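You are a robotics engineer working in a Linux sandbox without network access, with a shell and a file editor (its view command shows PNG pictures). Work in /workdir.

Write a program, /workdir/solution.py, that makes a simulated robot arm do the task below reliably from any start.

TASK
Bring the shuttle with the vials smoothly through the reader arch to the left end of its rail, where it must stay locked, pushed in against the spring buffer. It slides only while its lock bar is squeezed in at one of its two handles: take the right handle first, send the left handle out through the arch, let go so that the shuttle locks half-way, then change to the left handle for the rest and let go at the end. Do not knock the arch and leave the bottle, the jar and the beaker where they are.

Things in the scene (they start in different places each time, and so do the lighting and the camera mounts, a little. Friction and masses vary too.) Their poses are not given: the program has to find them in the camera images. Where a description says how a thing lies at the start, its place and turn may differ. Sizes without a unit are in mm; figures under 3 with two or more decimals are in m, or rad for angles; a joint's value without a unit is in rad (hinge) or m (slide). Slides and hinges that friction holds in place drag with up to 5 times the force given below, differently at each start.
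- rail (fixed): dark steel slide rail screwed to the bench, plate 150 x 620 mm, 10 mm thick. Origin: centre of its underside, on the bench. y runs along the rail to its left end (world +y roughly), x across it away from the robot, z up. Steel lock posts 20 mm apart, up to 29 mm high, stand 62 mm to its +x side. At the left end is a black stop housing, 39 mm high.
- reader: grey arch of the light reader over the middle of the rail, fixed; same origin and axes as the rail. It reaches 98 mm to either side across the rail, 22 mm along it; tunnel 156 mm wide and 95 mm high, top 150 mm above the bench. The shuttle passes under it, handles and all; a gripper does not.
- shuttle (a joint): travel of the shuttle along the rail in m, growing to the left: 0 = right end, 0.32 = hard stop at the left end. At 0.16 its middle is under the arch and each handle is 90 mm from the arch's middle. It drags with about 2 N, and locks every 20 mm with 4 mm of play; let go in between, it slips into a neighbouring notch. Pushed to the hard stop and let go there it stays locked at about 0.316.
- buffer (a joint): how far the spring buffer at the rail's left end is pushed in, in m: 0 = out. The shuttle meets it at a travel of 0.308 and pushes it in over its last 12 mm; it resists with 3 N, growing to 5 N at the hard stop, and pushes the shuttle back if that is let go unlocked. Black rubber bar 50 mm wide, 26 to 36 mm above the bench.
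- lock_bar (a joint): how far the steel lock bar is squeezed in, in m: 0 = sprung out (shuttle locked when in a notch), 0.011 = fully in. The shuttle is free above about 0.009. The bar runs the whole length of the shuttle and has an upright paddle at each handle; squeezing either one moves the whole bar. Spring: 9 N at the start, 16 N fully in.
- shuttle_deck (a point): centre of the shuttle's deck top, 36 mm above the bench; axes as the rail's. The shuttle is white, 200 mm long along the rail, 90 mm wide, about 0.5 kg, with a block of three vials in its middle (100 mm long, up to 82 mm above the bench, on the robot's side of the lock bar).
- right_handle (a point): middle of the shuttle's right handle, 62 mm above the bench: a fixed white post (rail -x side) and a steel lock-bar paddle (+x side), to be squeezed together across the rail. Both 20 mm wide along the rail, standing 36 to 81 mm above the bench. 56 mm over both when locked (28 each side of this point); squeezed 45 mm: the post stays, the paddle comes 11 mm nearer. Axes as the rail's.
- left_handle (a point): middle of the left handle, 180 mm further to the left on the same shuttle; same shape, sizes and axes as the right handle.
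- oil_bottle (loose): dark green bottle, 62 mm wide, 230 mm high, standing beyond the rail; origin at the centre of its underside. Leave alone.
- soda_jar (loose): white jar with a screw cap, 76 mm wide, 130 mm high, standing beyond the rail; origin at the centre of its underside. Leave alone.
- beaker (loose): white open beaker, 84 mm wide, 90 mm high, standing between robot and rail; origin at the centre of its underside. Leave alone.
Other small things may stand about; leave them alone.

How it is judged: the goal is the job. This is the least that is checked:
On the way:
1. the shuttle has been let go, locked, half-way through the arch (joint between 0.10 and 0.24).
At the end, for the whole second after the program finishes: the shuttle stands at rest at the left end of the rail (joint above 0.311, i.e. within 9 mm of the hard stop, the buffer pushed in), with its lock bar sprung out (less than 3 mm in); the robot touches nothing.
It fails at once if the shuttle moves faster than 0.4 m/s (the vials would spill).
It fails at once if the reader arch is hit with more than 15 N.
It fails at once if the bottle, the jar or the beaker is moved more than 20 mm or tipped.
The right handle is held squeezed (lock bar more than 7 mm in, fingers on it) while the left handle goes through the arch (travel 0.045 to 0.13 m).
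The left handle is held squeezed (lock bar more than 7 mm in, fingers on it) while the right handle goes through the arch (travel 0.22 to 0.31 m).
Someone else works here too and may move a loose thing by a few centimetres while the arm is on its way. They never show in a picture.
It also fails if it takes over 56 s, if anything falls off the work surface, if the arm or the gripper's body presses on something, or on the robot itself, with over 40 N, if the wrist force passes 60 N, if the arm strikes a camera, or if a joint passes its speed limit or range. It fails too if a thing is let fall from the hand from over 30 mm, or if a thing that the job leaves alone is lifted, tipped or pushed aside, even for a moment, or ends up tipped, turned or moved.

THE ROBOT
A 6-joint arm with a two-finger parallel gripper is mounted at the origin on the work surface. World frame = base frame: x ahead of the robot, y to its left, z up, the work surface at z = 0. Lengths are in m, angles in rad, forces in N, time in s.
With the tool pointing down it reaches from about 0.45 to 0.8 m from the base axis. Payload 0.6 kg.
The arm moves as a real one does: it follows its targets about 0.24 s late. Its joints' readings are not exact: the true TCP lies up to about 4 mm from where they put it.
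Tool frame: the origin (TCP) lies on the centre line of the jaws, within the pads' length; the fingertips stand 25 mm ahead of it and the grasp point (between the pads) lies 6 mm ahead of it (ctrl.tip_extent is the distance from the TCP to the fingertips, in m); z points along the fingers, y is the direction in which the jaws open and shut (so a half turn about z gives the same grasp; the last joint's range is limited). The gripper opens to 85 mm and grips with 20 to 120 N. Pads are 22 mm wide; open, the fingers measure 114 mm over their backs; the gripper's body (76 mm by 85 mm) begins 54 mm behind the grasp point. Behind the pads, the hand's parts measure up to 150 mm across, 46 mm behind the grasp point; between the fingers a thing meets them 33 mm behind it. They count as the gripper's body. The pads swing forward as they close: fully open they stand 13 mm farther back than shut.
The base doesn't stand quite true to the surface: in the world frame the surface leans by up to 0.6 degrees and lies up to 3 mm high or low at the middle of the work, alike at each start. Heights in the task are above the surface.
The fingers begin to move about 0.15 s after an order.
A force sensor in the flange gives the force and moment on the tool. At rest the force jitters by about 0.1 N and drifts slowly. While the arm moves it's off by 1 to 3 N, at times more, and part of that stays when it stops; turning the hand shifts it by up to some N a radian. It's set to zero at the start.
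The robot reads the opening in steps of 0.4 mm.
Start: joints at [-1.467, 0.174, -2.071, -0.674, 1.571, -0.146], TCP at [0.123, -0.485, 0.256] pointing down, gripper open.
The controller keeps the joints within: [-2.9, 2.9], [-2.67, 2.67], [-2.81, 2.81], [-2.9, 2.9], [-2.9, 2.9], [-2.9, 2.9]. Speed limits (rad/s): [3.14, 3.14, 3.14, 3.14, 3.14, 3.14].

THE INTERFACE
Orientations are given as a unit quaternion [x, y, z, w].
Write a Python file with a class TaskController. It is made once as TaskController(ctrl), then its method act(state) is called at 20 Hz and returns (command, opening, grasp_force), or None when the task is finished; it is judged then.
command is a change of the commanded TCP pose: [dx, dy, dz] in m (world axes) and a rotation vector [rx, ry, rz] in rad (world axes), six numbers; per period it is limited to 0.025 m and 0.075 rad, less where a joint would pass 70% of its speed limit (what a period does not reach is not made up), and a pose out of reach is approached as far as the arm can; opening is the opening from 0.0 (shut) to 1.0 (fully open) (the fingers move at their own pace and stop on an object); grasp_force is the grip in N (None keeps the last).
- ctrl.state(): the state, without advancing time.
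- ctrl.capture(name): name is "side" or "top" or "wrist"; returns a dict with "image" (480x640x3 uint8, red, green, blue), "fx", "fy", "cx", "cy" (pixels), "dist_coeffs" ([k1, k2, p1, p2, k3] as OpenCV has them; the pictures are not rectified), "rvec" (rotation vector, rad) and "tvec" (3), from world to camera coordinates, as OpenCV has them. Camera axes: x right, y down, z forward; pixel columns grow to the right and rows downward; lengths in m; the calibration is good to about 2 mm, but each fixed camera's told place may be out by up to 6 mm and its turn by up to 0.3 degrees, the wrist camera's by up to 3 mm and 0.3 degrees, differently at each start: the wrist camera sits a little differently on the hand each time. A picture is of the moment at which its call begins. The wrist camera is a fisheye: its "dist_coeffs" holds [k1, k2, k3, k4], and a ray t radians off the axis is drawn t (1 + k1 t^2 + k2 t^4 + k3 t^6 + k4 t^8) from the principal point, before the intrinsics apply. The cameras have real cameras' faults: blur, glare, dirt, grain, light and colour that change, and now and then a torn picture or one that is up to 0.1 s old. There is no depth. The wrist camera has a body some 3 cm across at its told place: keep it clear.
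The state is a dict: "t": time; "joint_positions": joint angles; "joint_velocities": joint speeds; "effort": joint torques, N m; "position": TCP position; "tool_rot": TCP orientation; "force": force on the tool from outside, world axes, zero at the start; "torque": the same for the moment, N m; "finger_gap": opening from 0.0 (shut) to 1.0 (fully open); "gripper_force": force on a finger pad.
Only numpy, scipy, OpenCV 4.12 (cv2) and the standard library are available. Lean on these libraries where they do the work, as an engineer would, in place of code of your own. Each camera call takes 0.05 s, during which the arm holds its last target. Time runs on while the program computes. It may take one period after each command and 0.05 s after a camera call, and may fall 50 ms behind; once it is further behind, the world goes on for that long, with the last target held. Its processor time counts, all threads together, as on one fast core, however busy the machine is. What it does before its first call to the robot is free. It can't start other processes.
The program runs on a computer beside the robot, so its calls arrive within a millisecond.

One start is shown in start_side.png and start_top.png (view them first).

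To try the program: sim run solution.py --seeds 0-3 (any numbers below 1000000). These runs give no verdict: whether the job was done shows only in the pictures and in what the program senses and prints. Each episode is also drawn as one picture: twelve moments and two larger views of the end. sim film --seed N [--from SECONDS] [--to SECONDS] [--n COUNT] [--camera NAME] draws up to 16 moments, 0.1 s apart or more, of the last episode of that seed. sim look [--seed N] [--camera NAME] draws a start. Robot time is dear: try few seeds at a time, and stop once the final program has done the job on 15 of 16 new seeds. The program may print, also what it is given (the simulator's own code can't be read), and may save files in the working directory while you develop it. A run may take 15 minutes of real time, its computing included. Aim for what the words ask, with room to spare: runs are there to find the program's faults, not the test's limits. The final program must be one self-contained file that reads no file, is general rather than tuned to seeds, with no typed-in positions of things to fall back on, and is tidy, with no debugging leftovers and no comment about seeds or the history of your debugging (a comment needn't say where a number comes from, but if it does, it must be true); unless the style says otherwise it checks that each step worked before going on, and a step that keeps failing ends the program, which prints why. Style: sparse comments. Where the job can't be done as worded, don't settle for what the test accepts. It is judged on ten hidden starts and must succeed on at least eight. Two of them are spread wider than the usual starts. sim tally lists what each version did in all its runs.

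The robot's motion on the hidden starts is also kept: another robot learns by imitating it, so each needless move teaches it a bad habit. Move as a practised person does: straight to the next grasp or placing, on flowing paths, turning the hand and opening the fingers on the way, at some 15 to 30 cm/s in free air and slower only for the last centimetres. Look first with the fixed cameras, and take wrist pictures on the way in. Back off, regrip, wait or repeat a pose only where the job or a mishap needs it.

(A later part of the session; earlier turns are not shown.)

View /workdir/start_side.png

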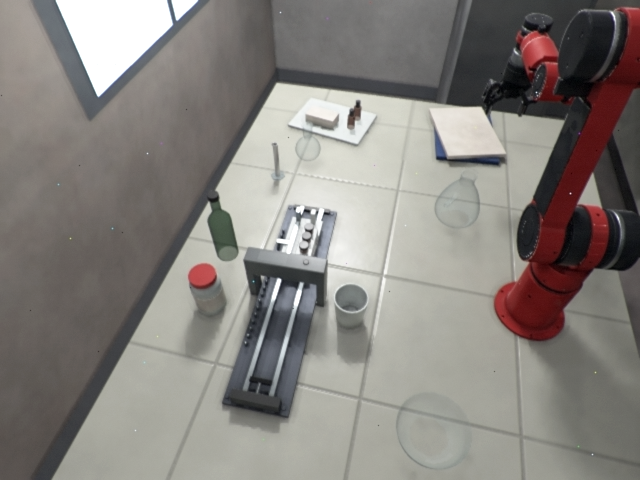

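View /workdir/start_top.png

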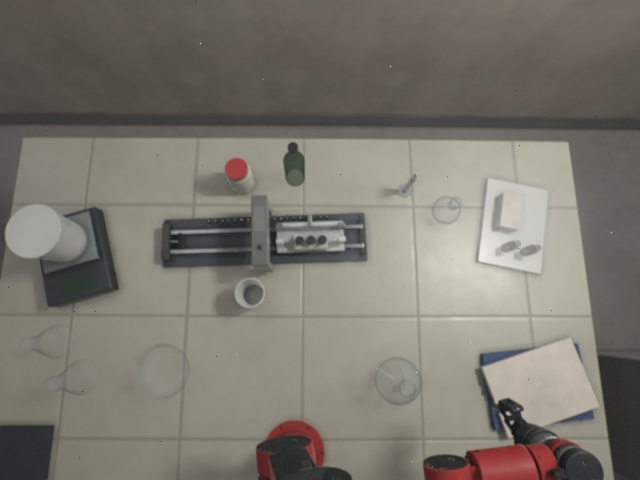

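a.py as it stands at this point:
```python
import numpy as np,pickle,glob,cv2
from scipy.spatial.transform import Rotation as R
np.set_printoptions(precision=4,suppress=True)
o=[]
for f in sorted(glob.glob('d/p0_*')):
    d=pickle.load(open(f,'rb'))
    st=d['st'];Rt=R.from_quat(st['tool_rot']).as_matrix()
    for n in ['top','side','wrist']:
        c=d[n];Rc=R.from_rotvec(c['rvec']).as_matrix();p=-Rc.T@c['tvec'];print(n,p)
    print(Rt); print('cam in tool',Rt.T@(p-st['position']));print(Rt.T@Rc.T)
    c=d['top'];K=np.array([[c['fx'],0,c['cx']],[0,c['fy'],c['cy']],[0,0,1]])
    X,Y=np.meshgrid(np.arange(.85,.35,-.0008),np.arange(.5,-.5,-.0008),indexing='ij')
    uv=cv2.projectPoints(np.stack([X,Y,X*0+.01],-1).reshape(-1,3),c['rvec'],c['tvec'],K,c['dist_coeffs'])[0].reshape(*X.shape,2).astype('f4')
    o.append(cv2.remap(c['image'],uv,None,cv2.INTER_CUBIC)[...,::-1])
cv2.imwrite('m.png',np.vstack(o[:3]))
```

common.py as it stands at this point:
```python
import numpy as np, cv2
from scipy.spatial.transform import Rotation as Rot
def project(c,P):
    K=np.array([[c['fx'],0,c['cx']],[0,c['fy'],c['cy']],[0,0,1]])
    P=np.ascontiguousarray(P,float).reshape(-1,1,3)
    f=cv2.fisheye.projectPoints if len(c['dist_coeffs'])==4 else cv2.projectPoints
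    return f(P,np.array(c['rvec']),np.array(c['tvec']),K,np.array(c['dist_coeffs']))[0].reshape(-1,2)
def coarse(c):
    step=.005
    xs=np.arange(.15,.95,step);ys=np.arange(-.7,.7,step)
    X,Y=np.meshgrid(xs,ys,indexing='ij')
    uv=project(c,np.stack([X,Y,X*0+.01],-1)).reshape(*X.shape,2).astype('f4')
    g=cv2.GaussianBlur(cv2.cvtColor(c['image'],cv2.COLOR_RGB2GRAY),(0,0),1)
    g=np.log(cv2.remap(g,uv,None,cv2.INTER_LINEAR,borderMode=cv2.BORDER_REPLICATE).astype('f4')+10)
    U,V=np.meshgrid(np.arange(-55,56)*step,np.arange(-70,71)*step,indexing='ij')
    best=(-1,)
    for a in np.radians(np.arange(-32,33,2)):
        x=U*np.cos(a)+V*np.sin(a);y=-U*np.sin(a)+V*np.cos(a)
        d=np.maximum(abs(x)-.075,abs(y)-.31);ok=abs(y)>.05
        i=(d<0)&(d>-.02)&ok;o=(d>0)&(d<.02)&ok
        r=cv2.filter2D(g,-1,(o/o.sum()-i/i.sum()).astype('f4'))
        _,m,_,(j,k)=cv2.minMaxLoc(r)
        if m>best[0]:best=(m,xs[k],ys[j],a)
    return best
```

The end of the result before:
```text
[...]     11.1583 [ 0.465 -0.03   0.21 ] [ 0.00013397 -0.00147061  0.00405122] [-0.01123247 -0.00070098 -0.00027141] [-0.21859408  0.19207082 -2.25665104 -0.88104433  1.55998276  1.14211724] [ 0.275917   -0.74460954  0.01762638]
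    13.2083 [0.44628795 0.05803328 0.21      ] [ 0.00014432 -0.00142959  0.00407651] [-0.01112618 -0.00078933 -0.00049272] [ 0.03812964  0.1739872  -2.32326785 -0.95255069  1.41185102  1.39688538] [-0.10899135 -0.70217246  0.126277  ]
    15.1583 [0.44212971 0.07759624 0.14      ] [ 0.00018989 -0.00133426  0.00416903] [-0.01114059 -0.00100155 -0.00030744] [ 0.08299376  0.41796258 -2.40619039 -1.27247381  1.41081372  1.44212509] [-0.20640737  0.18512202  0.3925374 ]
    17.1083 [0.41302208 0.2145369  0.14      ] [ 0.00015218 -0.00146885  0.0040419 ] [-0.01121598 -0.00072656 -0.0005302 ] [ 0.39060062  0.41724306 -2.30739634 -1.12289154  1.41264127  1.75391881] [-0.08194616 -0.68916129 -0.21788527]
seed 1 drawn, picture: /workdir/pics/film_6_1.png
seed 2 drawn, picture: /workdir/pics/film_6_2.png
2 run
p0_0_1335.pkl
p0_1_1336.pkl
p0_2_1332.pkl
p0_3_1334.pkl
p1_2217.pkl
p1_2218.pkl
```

```bash
cd /workdir; cat > a.py <<'E'
import numpy as np,pickle,glob,cv2
np.set_printoptions(precision=4,suppress=True,linewidth=200)
for k,f in enumerate(sorted(glob.glob('d/p1_*'))):
    log,pics,rail=pickle.load(open(f,'rb'))
    print(rail)
    if k==0:
      for s in log[:70]: print(round(s['t'],3),s['position'],s.get('cmd'),s['tool_rot'],s['force'])
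    W=[p['image'][...,::-1] for p in pics if p['name']=='wrist']
    cv2.imwrite(f'w{k}.png',np.vstack([np.hstack(W[i:i+2]) for i in (0,2,4,6)]))
E
python3 a.py
```

View /workdir/w0.png

View /workdir/w1.png

View /workdir/pics/film_6_1.png

```text
(0.7377352118492126, np.float64(0.4650000000000003), np.float64(-0.02999999999999936), np.float64(0.20943951023931956))
0.0 [ 0.123  -0.4833  0.2522] [ 0.123  -0.4833  0.2522] [ 0.7894 -0.6139 -0.0039 -0.004 ] [0. 0. 0.]
0.608 [ 0.123  -0.4833  0.2523] [ 0.1232 -0.4832  0.2522] [ 0.7894 -0.6139 -0.0038 -0.004 ] [-0.0187 -0.179  -0.1691]
0.658 [ 0.123  -0.4833  0.2523] [ 0.1238 -0.4829  0.2522] [ 0.7894 -0.6139 -0.0038 -0.004 ] [ 0.1589 -0.0199 -0.09  ]
0.708 [ 0.123  -0.4833  0.2523] [ 0.1248 -0.4825  0.2522] [ 0.7894 -0.6139 -0.0038 -0.004 ] [ 0.104   0.0583 -0.1494]
0.758 [ 0.123  -0.4833  0.2523] [ 0.1264 -0.4817  0.2522] [ 0.7894 -0.6139 -0.0038 -0.004 ] [-0.0358 -0.111  -0.0709]
0.808 [ 0.123  -0.4833  0.2523] [ 0.1287 -0.4807  0.2522] [ 0.7894 -0.6139 -0.0039 -0.004 ] [-0.0289 -0.0373  0.2904]
0.858 [ 0.1233 -0.4832  0.2525] [ 0.1318 -0.4793  0.2522] [ 0.7892 -0.6141 -0.0037 -0.0038] [ 0.0261 -0.126  -0.4658]
0.908 [ 0.124  -0.4833  0.2533] [ 0.1357 -0.4776  0.2522] [ 0.7892 -0.6142 -0.0029 -0.003 ] [ 0.2232 -0.4251 -0.527 ]
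0.958 [ 0.1252 -0.4835  0.2545] [ 0.1405 -0.4754  0.2521] [ 0.7891 -0.6143 -0.0018 -0.0018] [-0.5149 -0.3237  0.8051]
1.008 [ 0.1269 -0.4831  0.2553] [ 0.1462 -0.4729  0.2521] [ 0.789  -0.6144 -0.001  -0.001 ] [-0.5027 -0.411   0.6018]
1.058 [ 0.1292 -0.482   0.2555] [ 0.1528 -0.4699  0.2521] [ 0.789  -0.6144 -0.0008 -0.0007] [-0.7387 -0.8628  0.5089]
1.108 [ 0.1321 -0.4805  0.2555] [ 0.1603 -0.4666  0.252 ] [ 0.7889 -0.6146 -0.0007 -0.0007] [-0.8048 -0.6594  0.6202]
1.158 [ 0.1359 -0.4789  0.2557] [ 0.1688 -0.4628  0.252 ] [ 0.7888 -0.6147 -0.0006 -0.0005] [-1.011  -0.8157  0.3565]
1.208 [ 0.1404 -0.4769  0.2558] [ 0.1781 -0.4586  0.2519] [ 0.7886 -0.6148 -0.0003 -0.0002] [-1.6141 -0.6477  0.1882]
1.258 [ 0.1459 -0.4746  0.256 ] [ 0.1883 -0.454   0.2519] [ 0.7885 -0.615  -0.0001 -0.    ] [-0.9418 -1.105  -0.2373]
1.308 [ 0.1521 -0.4718  0.256 ] [ 0.1992 -0.4491  0.2518] [ 0.7883 -0.6152  0.      0.0001] [-0.8124 -1.2809 -0.2717]
1.358 [ 0.1593 -0.4687  0.256 ] [ 0.211  -0.4438  0.2517] [ 0.7882 -0.6155  0.0002  0.0002] [-1.0511 -1.0413 -1.3265]
1.408 [ 0.1673 -0.4652  0.256 ] [ 0.2234 -0.4383  0.2517] [ 0.7879 -0.6157  0.0003  0.0003] [-0.2837 -1.6655 -1.1686]
1.458 [ 0.1761 -0.4613  0.256 ] [ 0.2365 -0.4324  0.2516] [ 0.7877 -0.6161  0.0004  0.0004] [ 0.0669 -0.0587 -1.3424]
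1.508 [ 0.1858 -0.4571  0.2559] [ 0.25   -0.4263  0.2515] [ 0.7874 -0.6164  0.0005  0.0005] [-0.3453 -0.5537 -0.9859]
1.558 [ 0.1963 -0.4525  0.2559] [ 0.2641 -0.42    0.2514] [ 0.7871 -0.6168  0.0006  0.0005] [-0.7077  0.5756 -0.7285]
1.608 [ 0.2075 -0.4476  0.2559] [ 0.2785 -0.4136  0.2514] [ 0.7868 -0.6172  0.0008  0.0006] [ 0.1537 -0.5683 -0.1477]
1.658 [ 0.2193 -0.4421  0.256 ] [ 0.2932 -0.407   0.2513] [ 0.7864 -0.6177  0.0011  0.0008] [-1.2961 -0.8779 -0.3738]
1.708 [ 0.2318 -0.4364  0.2559] [ 0.3081 -0.4003  0.2512] [ 0.7861 -0.6181  0.0012  0.0009] [ 0.3133 -0.6344 -1.2265]
1.758 [ 0.2448 -0.4305  0.2557] [ 0.3231 -0.3936  0.2511] [ 0.7857 -0.6186  0.0011  0.0009] [ 0.3153 -1.7534 -0.6644]
1.808 [ 0.2584 -0.4246  0.2557] [ 0.3381 -0.3869  0.251 ] [ 0.7854 -0.619   0.0013  0.0011] [ 0.2235  0.0675 -1.3357]
1.858 [ 0.2724 -0.4186  0.2558] [ 0.353  -0.3802  0.251 ] [ 0.785  -0.6195  0.0018  0.0014] [-0.1712 -0.6701 -0.5904]
1.908 [ 0.2867 -0.4124  0.2559] [ 0.3677 -0.3736  0.2509] [ 0.7846 -0.6201  0.0023  0.0017] [-1.3136 -0.9772  1.6153]
1.958 [ 0.3012 -0.406   0.2559] [ 0.3821 -0.3671  0.2508] [ 0.7842 -0.6206  0.0025  0.0018] [-1.2651 -0.4633  0.4863]
2.008 [ 0.3158 -0.3994  0.2557] [ 0.3962 -0.3608  0.2507] [ 0.7837 -0.6211  0.0025  0.0019] [-2.132   0.5009 -0.9751]
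2.058 [ 0.3305 -0.3928  0.2556] [ 0.4098 -0.3547  0.2506] [ 0.7833 -0.6216  0.0025  0.002 ] [ 0.2482 -1.3746 -1.1496]
2.108 [ 0.3451 -0.3863  0.2555] [ 0.4228 -0.3489  0.2506] [ 0.7829 -0.6221  0.0026  0.0021] [ 0.2682 -0.9864 -1.3536]
2.158 [ 0.3596 -0.3797  0.2553] [ 0.4352 -0.3433  0.2505] [ 0.7825 -0.6226  0.0027  0.0022] [-0.0213  0.0572  0.0738]
2.208 [ 0.3738 -0.3733  0.2552] [ 0.447  -0.3381  0.2504] [ 0.7821 -0.6231  0.0027  0.0023] [-0.1681  1.2866 -0.5577]
2.258 [ 0.3878 -0.3669  0.2551] [ 0.4579 -0.3331  0.2504] [ 0.7817 -0.6236  0.0028  0.0024] [-0.2037 -0.3785  0.1284]
2.308 [ 0.4013 -0.3607  0.2549] [ 0.4681 -0.3286  0.2503] [ 0.7814 -0.6241  0.0028  0.0025] [ 0.7299  0.1659 -0.0328]
2.358 [ 0.4144 -0.3548  0.2547] [ 0.4775 -0.3244  0.2503] [ 0.781  -0.6245  0.0028  0.0026] [-0.1122  0.2535 -0.2088]
2.408 [ 0.4269 -0.349   0.2546] [ 0.4859 -0.3206  0.2502] [ 0.7806 -0.625   0.0028  0.0027] [-0.766   0.8785  0.0905]
2.458 [ 0.4388 -0.3435  0.2544] [ 0.4934 -0.3172  0.2502] [ 0.7803 -0.6254  0.0029  0.0028] [-0.7196 -0.9063 -0.7005]
2.508 [ 0.45   -0.3383  0.2542] [ 0.5    -0.3143  0.2501] [ 0.78   -0.6258  0.0029  0.0029] [ 0.3851 -0.2628  0.3221]
2.558 [ 0.4604 -0.3334  0.2541] [ 0.5057 -0.3117  0.2501] [ 0.7797 -0.6261  0.0029  0.003 ] [ 0.1714 -0.2635  0.8054]
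2.608 [ 0.47   -0.3289  0.2539] [ 0.5105 -0.3096  0.2501] [ 0.7794 -0.6265  0.0029  0.0031] [-0.1163  0.2137 -0.1761]
2.658 [ 0.4788 -0.3248  0.2538] [ 0.5144 -0.3078  0.25  ] [ 0.7792 -0.6268  0.0029  0.0032] [-0.9186  0.1198 -0.5971]
2.708 [ 0.4868 -0.3211  0.2536] [ 0.5175 -0.3065  0.25  ] [ 0.7789 -0.6271  0.0029  0.0032] [ 0.0451  0.4233 -0.4554]
2.758 [ 0.4938 -0.3177  0.2535] [ 0.5198 -0.3054  0.25  ] [ 0.7787 -0.6274  0.0029  0.0033] [ 0.3307  1.1631 -1.2498]
2.808 [ 0.5    -0.3149  0.2534] [ 0.5214 -0.3047  0.25  ] [ 0.7785 -0.6276  0.0029  0.0035] [-0.5549 -0.3267 -0.9088]
2.858 [ 0.5052 -0.3126  0.2534] [ 0.5224 -0.3042  0.25  ] [ 0.7783 -0.6279  0.0029  0.0036] [-0.3454  0.116  -0.6542]
2.908 [ 0.5096 -0.3108  0.2535] [ 0.523 -0.304  0.25 ] [ 0.778  -0.6283  0.0032  0.0037] [-0.5297  0.2828 -0.7979]
2.958 [ 0.5133 -0.3093  0.2537] [ 0.5232 -0.3039  0.25  ] [ 0.7778 -0.6285  0.0033  0.0038] [-0.203  -0.3768 -0.1264]
3.008 [ 0.5161 -0.3082  0.2537] [ 0.5232 -0.3039  0.25  ] [ 0.7776 -0.6288  0.0034  0.0039] [-0.2329 -0.5592 -0.0657]
3.058 [ 0.5182 -0.3073  0.2538] None [ 0.7774 -0.629   0.0035  0.004 ] [-0.4844 -0.7176  0.2017]
3.108 [ 0.5198 -0.3067  0.2538] None [ 0.7773 -0.6291  0.0035  0.004 ] [ 0.0993 -0.36    0.0928]
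3.158 [ 0.5209 -0.3063  0.2539] None [ 0.7772 -0.6293  0.0036  0.004 ] [ 0.1513 -0.385   0.3385]
3.208 [ 0.5216 -0.306   0.2539] None [ 0.7771 -0.6294  0.0037  0.0041] [-0.11   -0.7606 -0.0101]
3.258 [ 0.5221 -0.3058  0.254 ] None [ 0.777  -0.6294  0.0037  0.0041] [-0.0712 -0.6215 -0.134 ]
3.308 [ 0.5224 -0.3057  0.254 ] None [ 0.777  -0.6295  0.0037  0.0041] [ 0.0993 -0.8664  0.2829]
3.358 [ 0.5227 -0.3056  0.254 ] None [ 0.777  -0.6295  0.0038  0.0041] [ 0.0886 -0.5885  0.3864]
3.408 [ 0.5228 -0.3055  0.2541] None [ 0.777  -0.6295  0.0038  0.0041] [ 0.1909 -0.2809  0.2617]
3.458 [ 0.523  -0.3055  0.2541] None [ 0.777  -0.6295  0.0038  0.0041] [ 0.2506 -0.6001  0.1356]
3.508 [ 0.5231 -0.3054  0.2541] None [ 0.777  -0.6295  0.0038  0.0041] [ 0.2387 -0.6042  0.3951]
3.558 [ 0.5231 -0.3054  0.2541] None [ 0.777  -0.6294  0.0038  0.0041] [ 0.1079 -0.755   0.1134]
3.608 [ 0.5232 -0.3053  0.2541] None [ 0.777  -0.6294  0.0038  0.0041] [ 0.0108 -0.73    0.4459]
3.658 [ 0.5232 -0.3053  0.2541] None [ 0.7771 -0.6294  0.0038  0.0041] [ 0.1255 -0.6376  0.2104]
3.708 [ 0.5232 -0.3053  0.2541] None [ 0.7771 -0.6294  0.0038  0.0041] [ 0.0275 -0.4622  0.4568]
3.758 [ 0.5233 -0.3053  0.2541] [ 0.5232 -0.3038  0.2499] [ 0.7771 -0.6294  0.0038  0.0041] [-0.0776 -0.5877  0.3425]
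3.858 [ 0.5233 -0.3052  0.2541] [ 0.5232 -0.3036  0.2494] [ 0.7771 -0.6293  0.0038  0.0041] [ 0.1248 -0.7964  0.5105]
3.908 [ 0.5233 -0.3052  0.2541] [ 0.523  -0.3031  0.2481] [ 0.7771 -0.6293  0.0038  0.0041] [ 0.1479 -0.7318  0.3774]
3.958 [ 0.5233 -0.3052  0.254 ] [ 0.5229 -0.3022  0.2459] [ 0.7771 -0.6293  0.0038  0.0041] [ 0.0497 -0.6994  0.3953]
4.008 [ 0.5233 -0.3052  0.254 ] [ 0.5226 -0.3008  0.2428] [ 0.7771 -0.6293  0.0038  0.0041] [ 0.4166 -0.6072  0.4897]
4.058 [ 0.5235 -0.3051  0.2539] [ 0.5222 -0.2991  0.2386] [ 0.7771 -0.6294  0.0039  0.0041] [ 0.4697 -0.76    0.3424]
(0.565761387348175, np.float64(0.4900000000000003), np.float64(0.11500000000000077), np.float64(0.17453292519943295))
```

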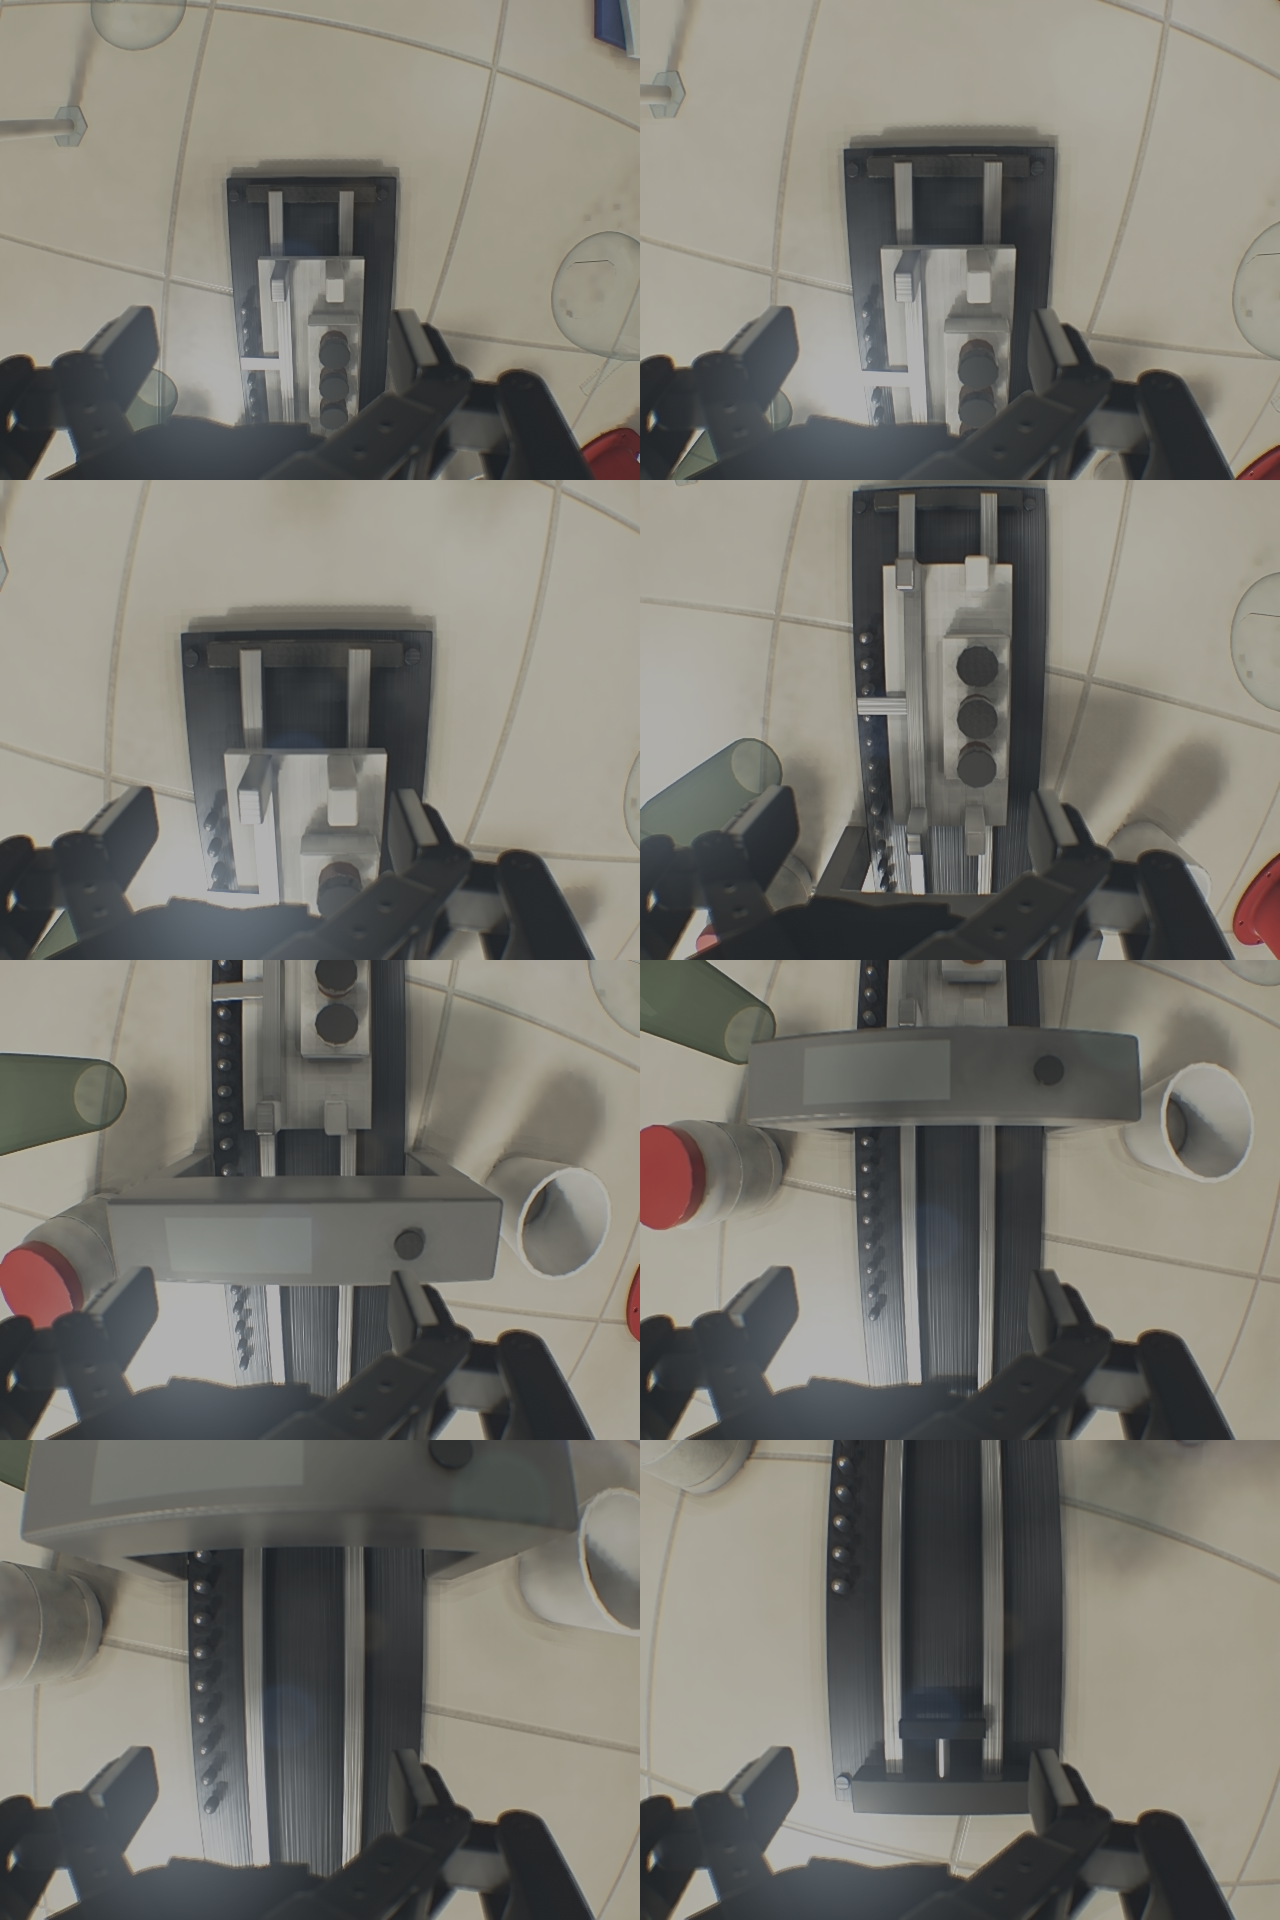

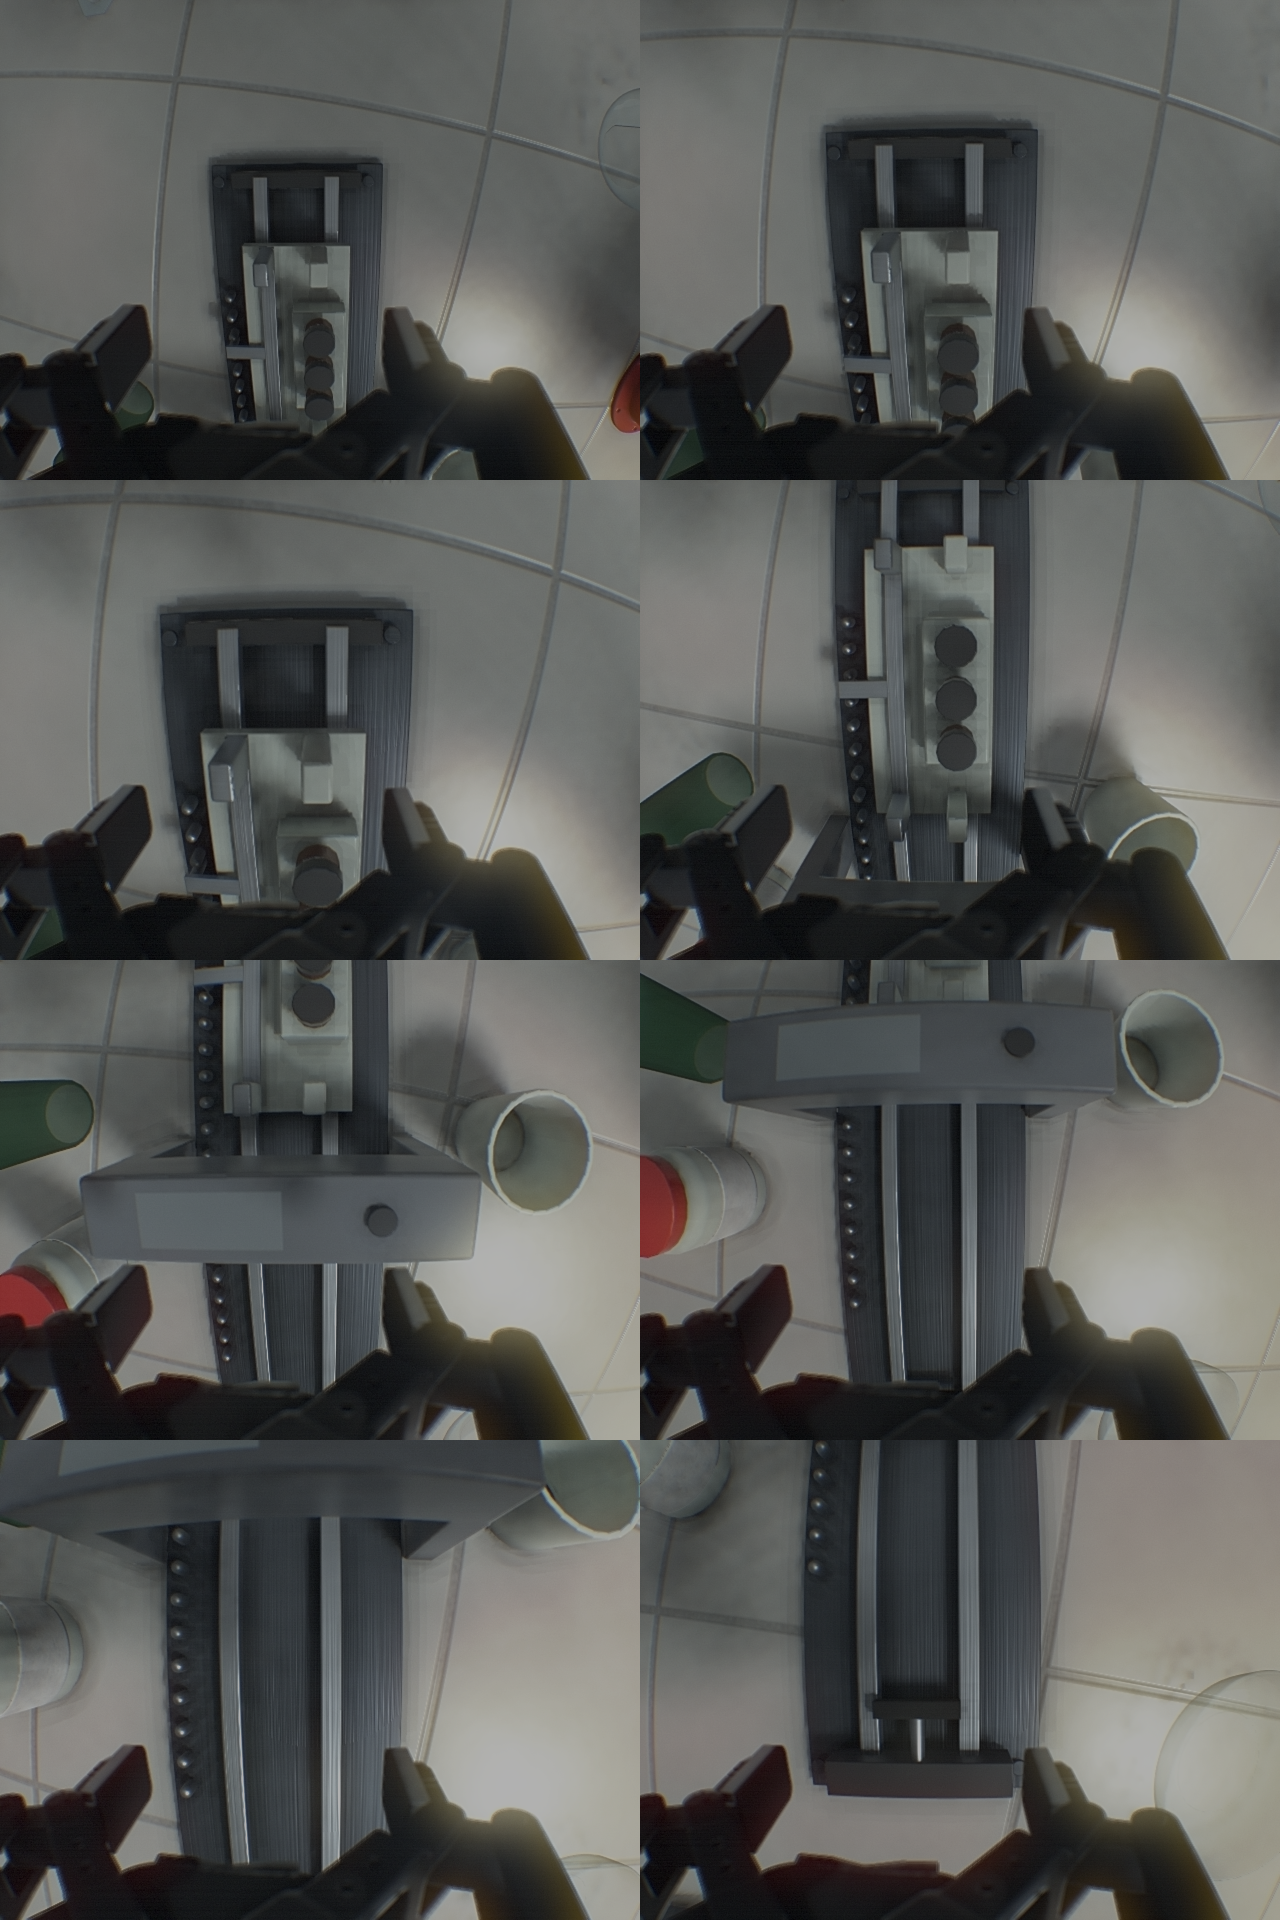

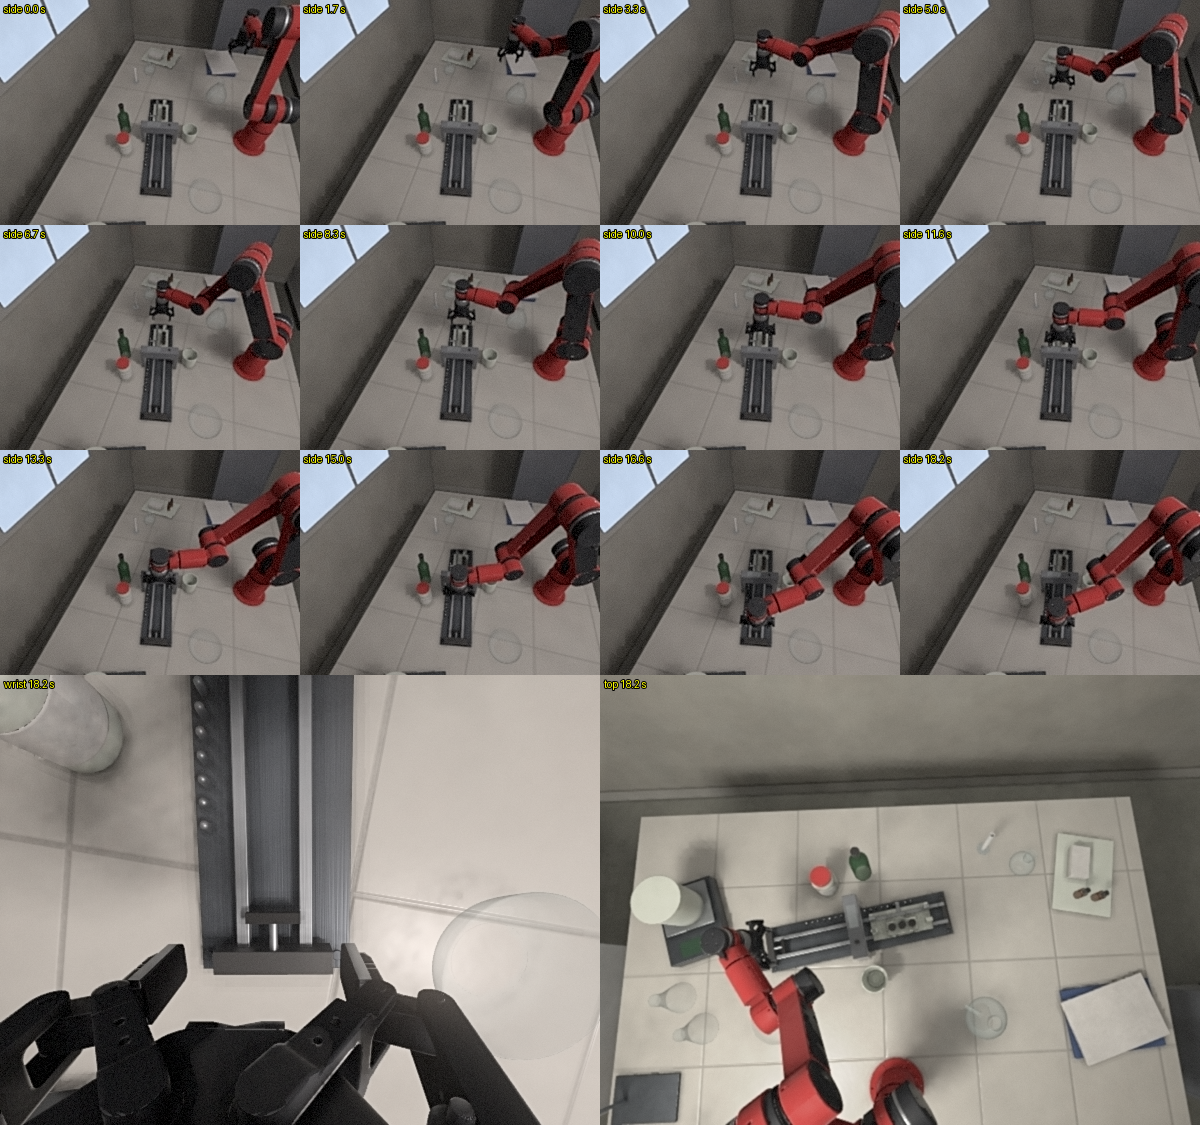

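```bash
cd /workdir; cat > b.py <<'E'
from common import *
import pickle,glob
from scipy.optimize import least_squares
np.set_printoptions(precision=4,suppress=True,linewidth=200)
def W(p,P): return Rot.from_rotvec([0,0,p[3]]).apply(P)+p[:3]
def seg(a,b,n,k):
    P=np.linspace(a,b,k);t=np.subtract(b,a);t=t/np.linalg.norm(t)
    return np.c_[P,np.tile(n,(k,1)),np.tile(t,(k,1))]
def fit(c,p,E):
    g=cv2.GaussianBlur(np.log(cv2.cvtColor(c['image'],cv2.COLOR_RGB2GRAY).astype('f4')+10),(0,0),1)
    for r in (16,8,4,3):
        u=project(c,W(p,E[:,:3]));n=project(c,W(p,E[:,:3]+.001*E[:,3:6]))-u;t=project(c,W(p,E[:,:3]+.001*E[:,6:]))-u
        t/=np.linalg.norm(t,axis=1)[:,None];n-=t*(n*t).sum(1)[:,None];n/=np.linalg.norm(n,axis=1)[:,None]
        k=np.arange(-r,r+.1,.25)
        S=cv2.remap(g,(u[:,None]+k[None,:,None]*n[:,None]).astype('f4'),None,cv2.INTER_CUBIC)
        d=np.gradient(S,axis=1);q=u+k[d.argmax(1)][:,None]*n;ok=(u[:,1]<300)&(u[:,1]>20)
        f=lambda p:((project(c,W(p,E[:,:3]))-q)*n).sum(1)[ok]
        p=least_squares(f,p,loss='cauchy',x_scale=.001).x
    return p,np.median(abs(f(p)))
E=np.vstack([seg([.075,-.3,.01],[.075,-.05,.01],[1,0,0],40),seg([-.075,-.3,.01],[-.075,-.05,.01],[-1,0,0],40),seg([-.07,-.31,.01],[.07,-.31,.01],[0,-1,0],30)])
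out=[];fo=[]
for f in sorted(glob.glob('d/p1_*')):
    log,pics,rail=pickle.load(open(f,'rb'))
    Wp=[p for p in pics if p['name']=='wrist']
    for c in Wp[:4]:
        p,e=fit(c,np.array([rail[1],rail[2],0,rail[3]]),E);print(p,e)
        if c is Wp[2]: p0=p
    row=[]
    for i,z in ((2,.036),(3,.036),(2,.081),(3,.081)):
        X,Y=np.meshgrid(np.arange(-200,200)*-.0004,np.arange(-800,-100)*.0004)
        im=cv2.remap(Wp[i]['image'],project(Wp[i],W(p0,np.stack([X,Y,X*0+z],-1).reshape(-1,3))).reshape(*X.shape,2).astype('f4'),None,cv2.INTER_CUBIC)[...,::-1].copy()
        im=cv2.convertScaleAbs(im,alpha=1.4)
        for x in range(0,400,25): im[::4,x]=(0,0,255) if x==200 else (0,255,255)
        for y in range(0,700,25): im[y,::4]=(0,0,255) if y%125==50 else (0,255,255)
        row.append(im)
    out.append(np.hstack(row))
    c=Wp[0];st=c['st'];im=cv2.resize(cv2.convertScaleAbs(c['image'][280:420,60:480,::-1],alpha=1.7),None,fx=3.5,fy=3.5,interpolation=cv2.INTER_CUBIC)
    for sy in (-1,1):
        P=np.array([[.011,sy*.0425,-.0255],[.011,sy*.0425,.012],[-.011,sy*.0425,.012],[-.011,sy*.0425,-.0255]])
        u=(project(c,Rot.from_quat(st['tool_rot']).apply(P)+st['position'])-[60,280]+.5)*3.5-.5
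        cv2.polylines(im,[u.round().astype('i4')],True,(0,255,0))
    fo.append(im)
cv2.imwrite('m.png',np.vstack(out));cv2.imwrite('m2.png',np.vstack(fo))
E
python3 b.py
```

View /workdir/m.png

View /workdir/m2.png

```text
[ 0.4532 -0.0298 -0.      0.2098] 0.267742900771598
[ 0.4528 -0.0297 -0.0005  0.213 ] 0.2011347873587443
[ 0.4534 -0.0296 -0.0006  0.2123] 0.2633674592143891
[ 0.4662 -0.0871  0.0002  0.21  ] 0.27347698732515485
[0.4918 0.1056 0.003  0.1796] 0.2651589721786073
[0.4924 0.1056 0.0024 0.179 ] 0.25105126564331476
[0.4928 0.1057 0.0019 0.178 ] 0.2731527791283125
[0.4763 0.1951 0.0028 0.1837] 0.48227354409421863
```

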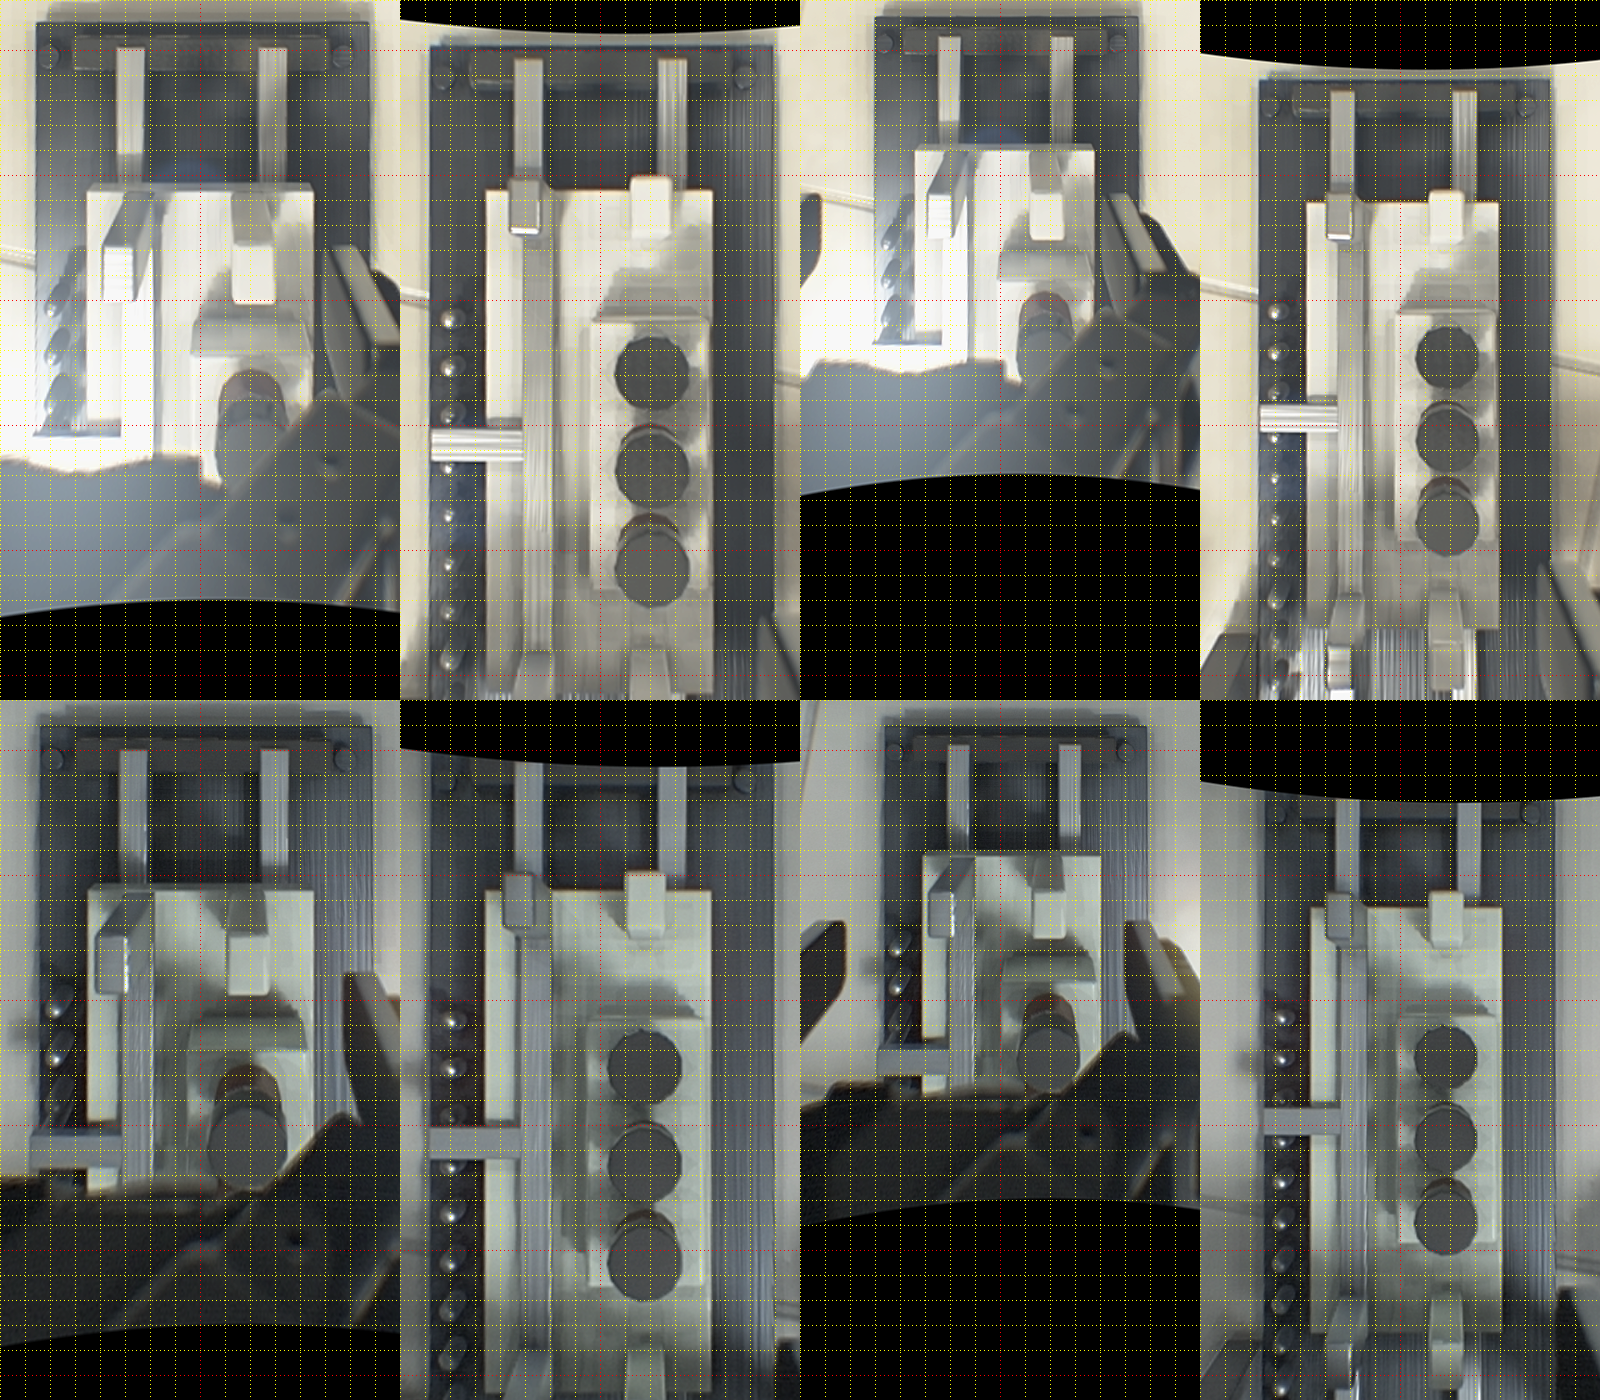

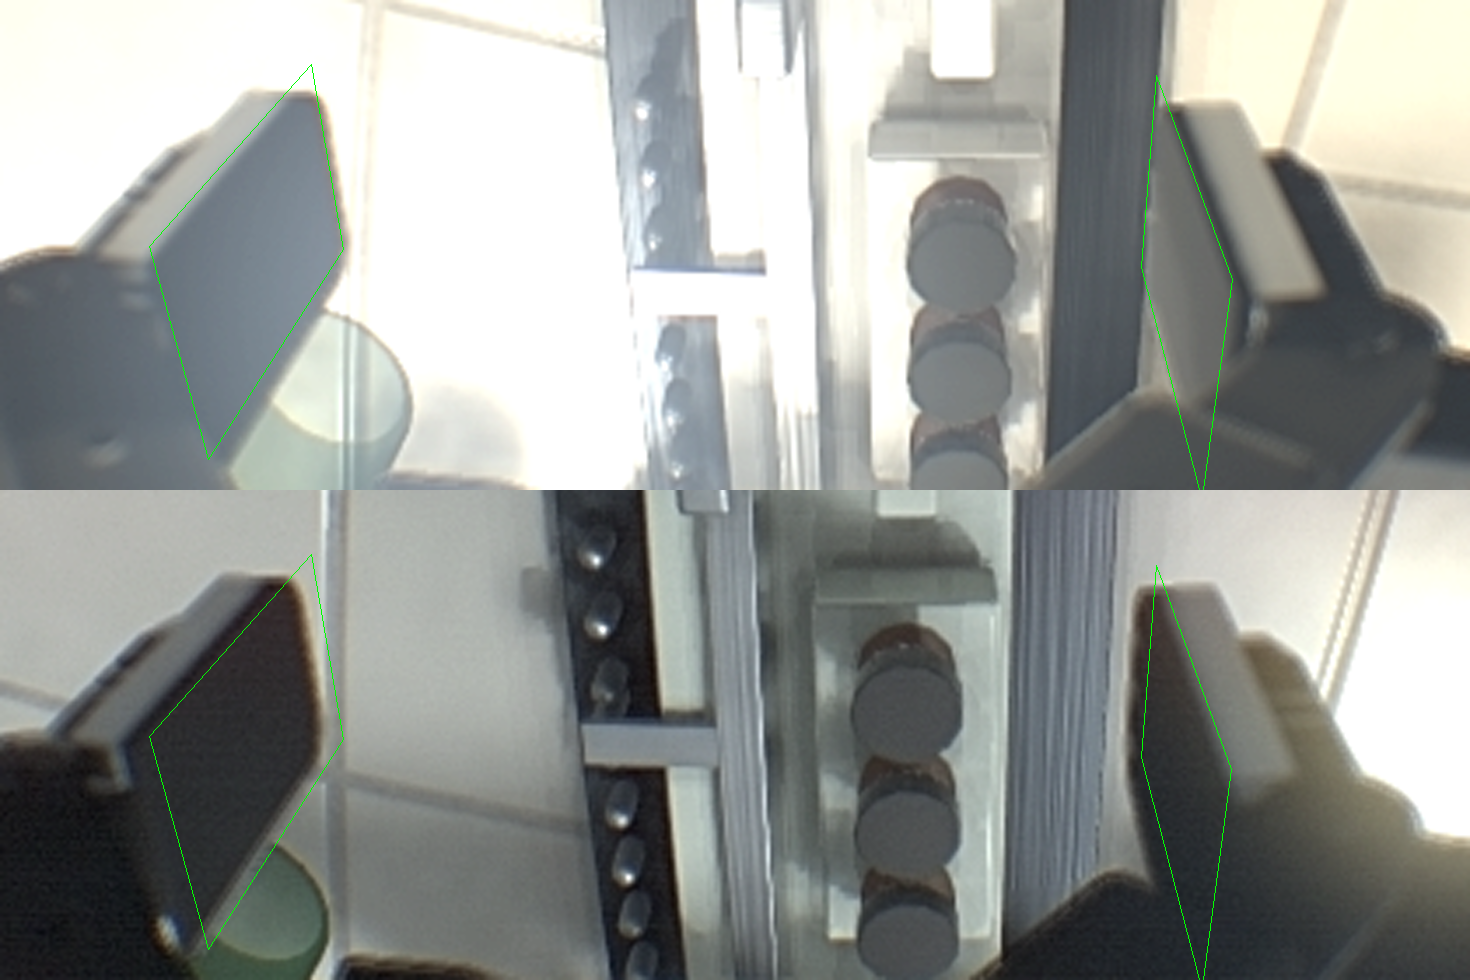

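```bash
cd /workdir; cat > c.py <<'E'
from common import *
import pickle,glob
from scipy.optimize import least_squares
np.set_printoptions(precision=4,suppress=True,linewidth=200)
def W(p,P): return Rot.from_rotvec([0,0,p[3]]).apply(P)+p[:3]
def seg(a,b,k):
    P=np.linspace(a,b,k);t=np.subtract(b,a);t=t/np.linalg.norm(t)
    return np.c_[P,np.tile(t,(k,1))]
def model(p,cam):
    s,xi,xo,zr,cx,cd,cr,zd,cz=p[4:];y=s-.16
    E=[seg([.075,-.3,.01],[.075,.3,.01],80),seg([-.075,.3,.01],[-.075,-.3,.01],80),seg([-.07,-.31,.01*(cam>-.31)],[.07,-.31,.01*(cam>-.31)],30)]
    for a,b in((-.29,-.26),(.06,.25)):
        E+=[seg([xo,b,zr],[xo,a,zr],12),seg([xi,a,zr],[xi,b,zr],12),seg([-xi,b,zr],[-xi,a,zr],12),seg([-xo,a,zr],[-xo,b,zr],12)]
    E+=[seg([.045,y+.1,.036],[.045,y-.1,.036],30),seg([-.045,y-.1,.036],[-.045,y+.1,.036],30)]
    z=zd if cam<-.245 else .036
    E+=[seg([.012,y-.1,z],[-.01,y-.1,z],20),seg([-.01,y+.1,.036],[.012,y+.1,.036],10)]
    a=np.linspace(0,2*np.pi,16,endpoint=False)
    for k in(-1,0,1): E.append(np.c_[cx+cr*np.cos(a),y+k*cd+cr*np.sin(a),a*0+cz,-np.sin(a),np.cos(a),a*0])
    return np.vstack(E)
for n,f in enumerate(sorted(glob.glob('d/p1_*'))):
    log,pics,rail=pickle.load(open(f,'rb'))
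    Wp=[p for p in pics if p['name']=='wrist'];Wp=[Wp[i] for i in (0,1,2,3,4,7)]
    p=np.r_[[[0.4534,-0.0296,-0.0006,0.2123],[0.4928,0.1057,0.0019,0.178]][n],.018,.024,.036,.022,-.0185,.033,.0125,.026,.082]
    for r in (5,3,3):
        D=[]
        for c in Wp:
            g=cv2.GaussianBlur(np.log(cv2.cvtColor(c['image'],cv2.COLOR_RGB2GRAY).astype('f4')+30),(0,0),1)
            cam=Rot.from_rotvec([0,0,-p[3]]).apply(-Rot.from_rotvec(c['rvec']).inv().apply(c['tvec'])-p[:3])[1]
            E=model(p,cam);u=project(c,W(p,E[:,:3]));t=project(c,W(p,E[:,:3]+.001*E[:,3:]))-u
            t/=np.linalg.norm(t,axis=1)[:,None];nn=np.c_[-t[:,1],t[:,0]]
            k=np.arange(-r,r+.1,.25)
            S=cv2.remap(g,(u[:,None]+k[None,:,None]*nn[:,None]).astype('f4'),None,cv2.INTER_CUBIC)
            d=np.gradient(S,axis=1);q=u+k[d.argmax(1)][:,None]*nn;ok=((u[:,1]<300)|((u[:,1]<390)&(abs(u[:,0]-270)<100)))&(u[:,1]>8)&(d.max(1)>.01)
            D.append((c,cam,q,nn,ok))
        F=lambda p:np.concatenate([((project(c,W(p,model(p,cam)[:,:3]))-q)*nn).sum(1)[ok] for c,cam,q,nn,ok in D])
        p=least_squares(F,p,loss='cauchy',x_scale=.001).x
    print(p,np.median(abs(F(p))))
E
python3 c.py
```

```text
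[ 0.4549 -0.0287  0.0004  0.2045  0.0151  0.0229  0.0342  0.0358 -0.0193  0.0329  0.0127  0.0371  0.0811] 0.5218397533714036
[ 0.4955  0.1064  0.003   0.1652  0.0159  0.0235  0.035   0.0288 -0.0192  0.0331  0.0129  0.0249  0.0787] 0.8266379374825166
```

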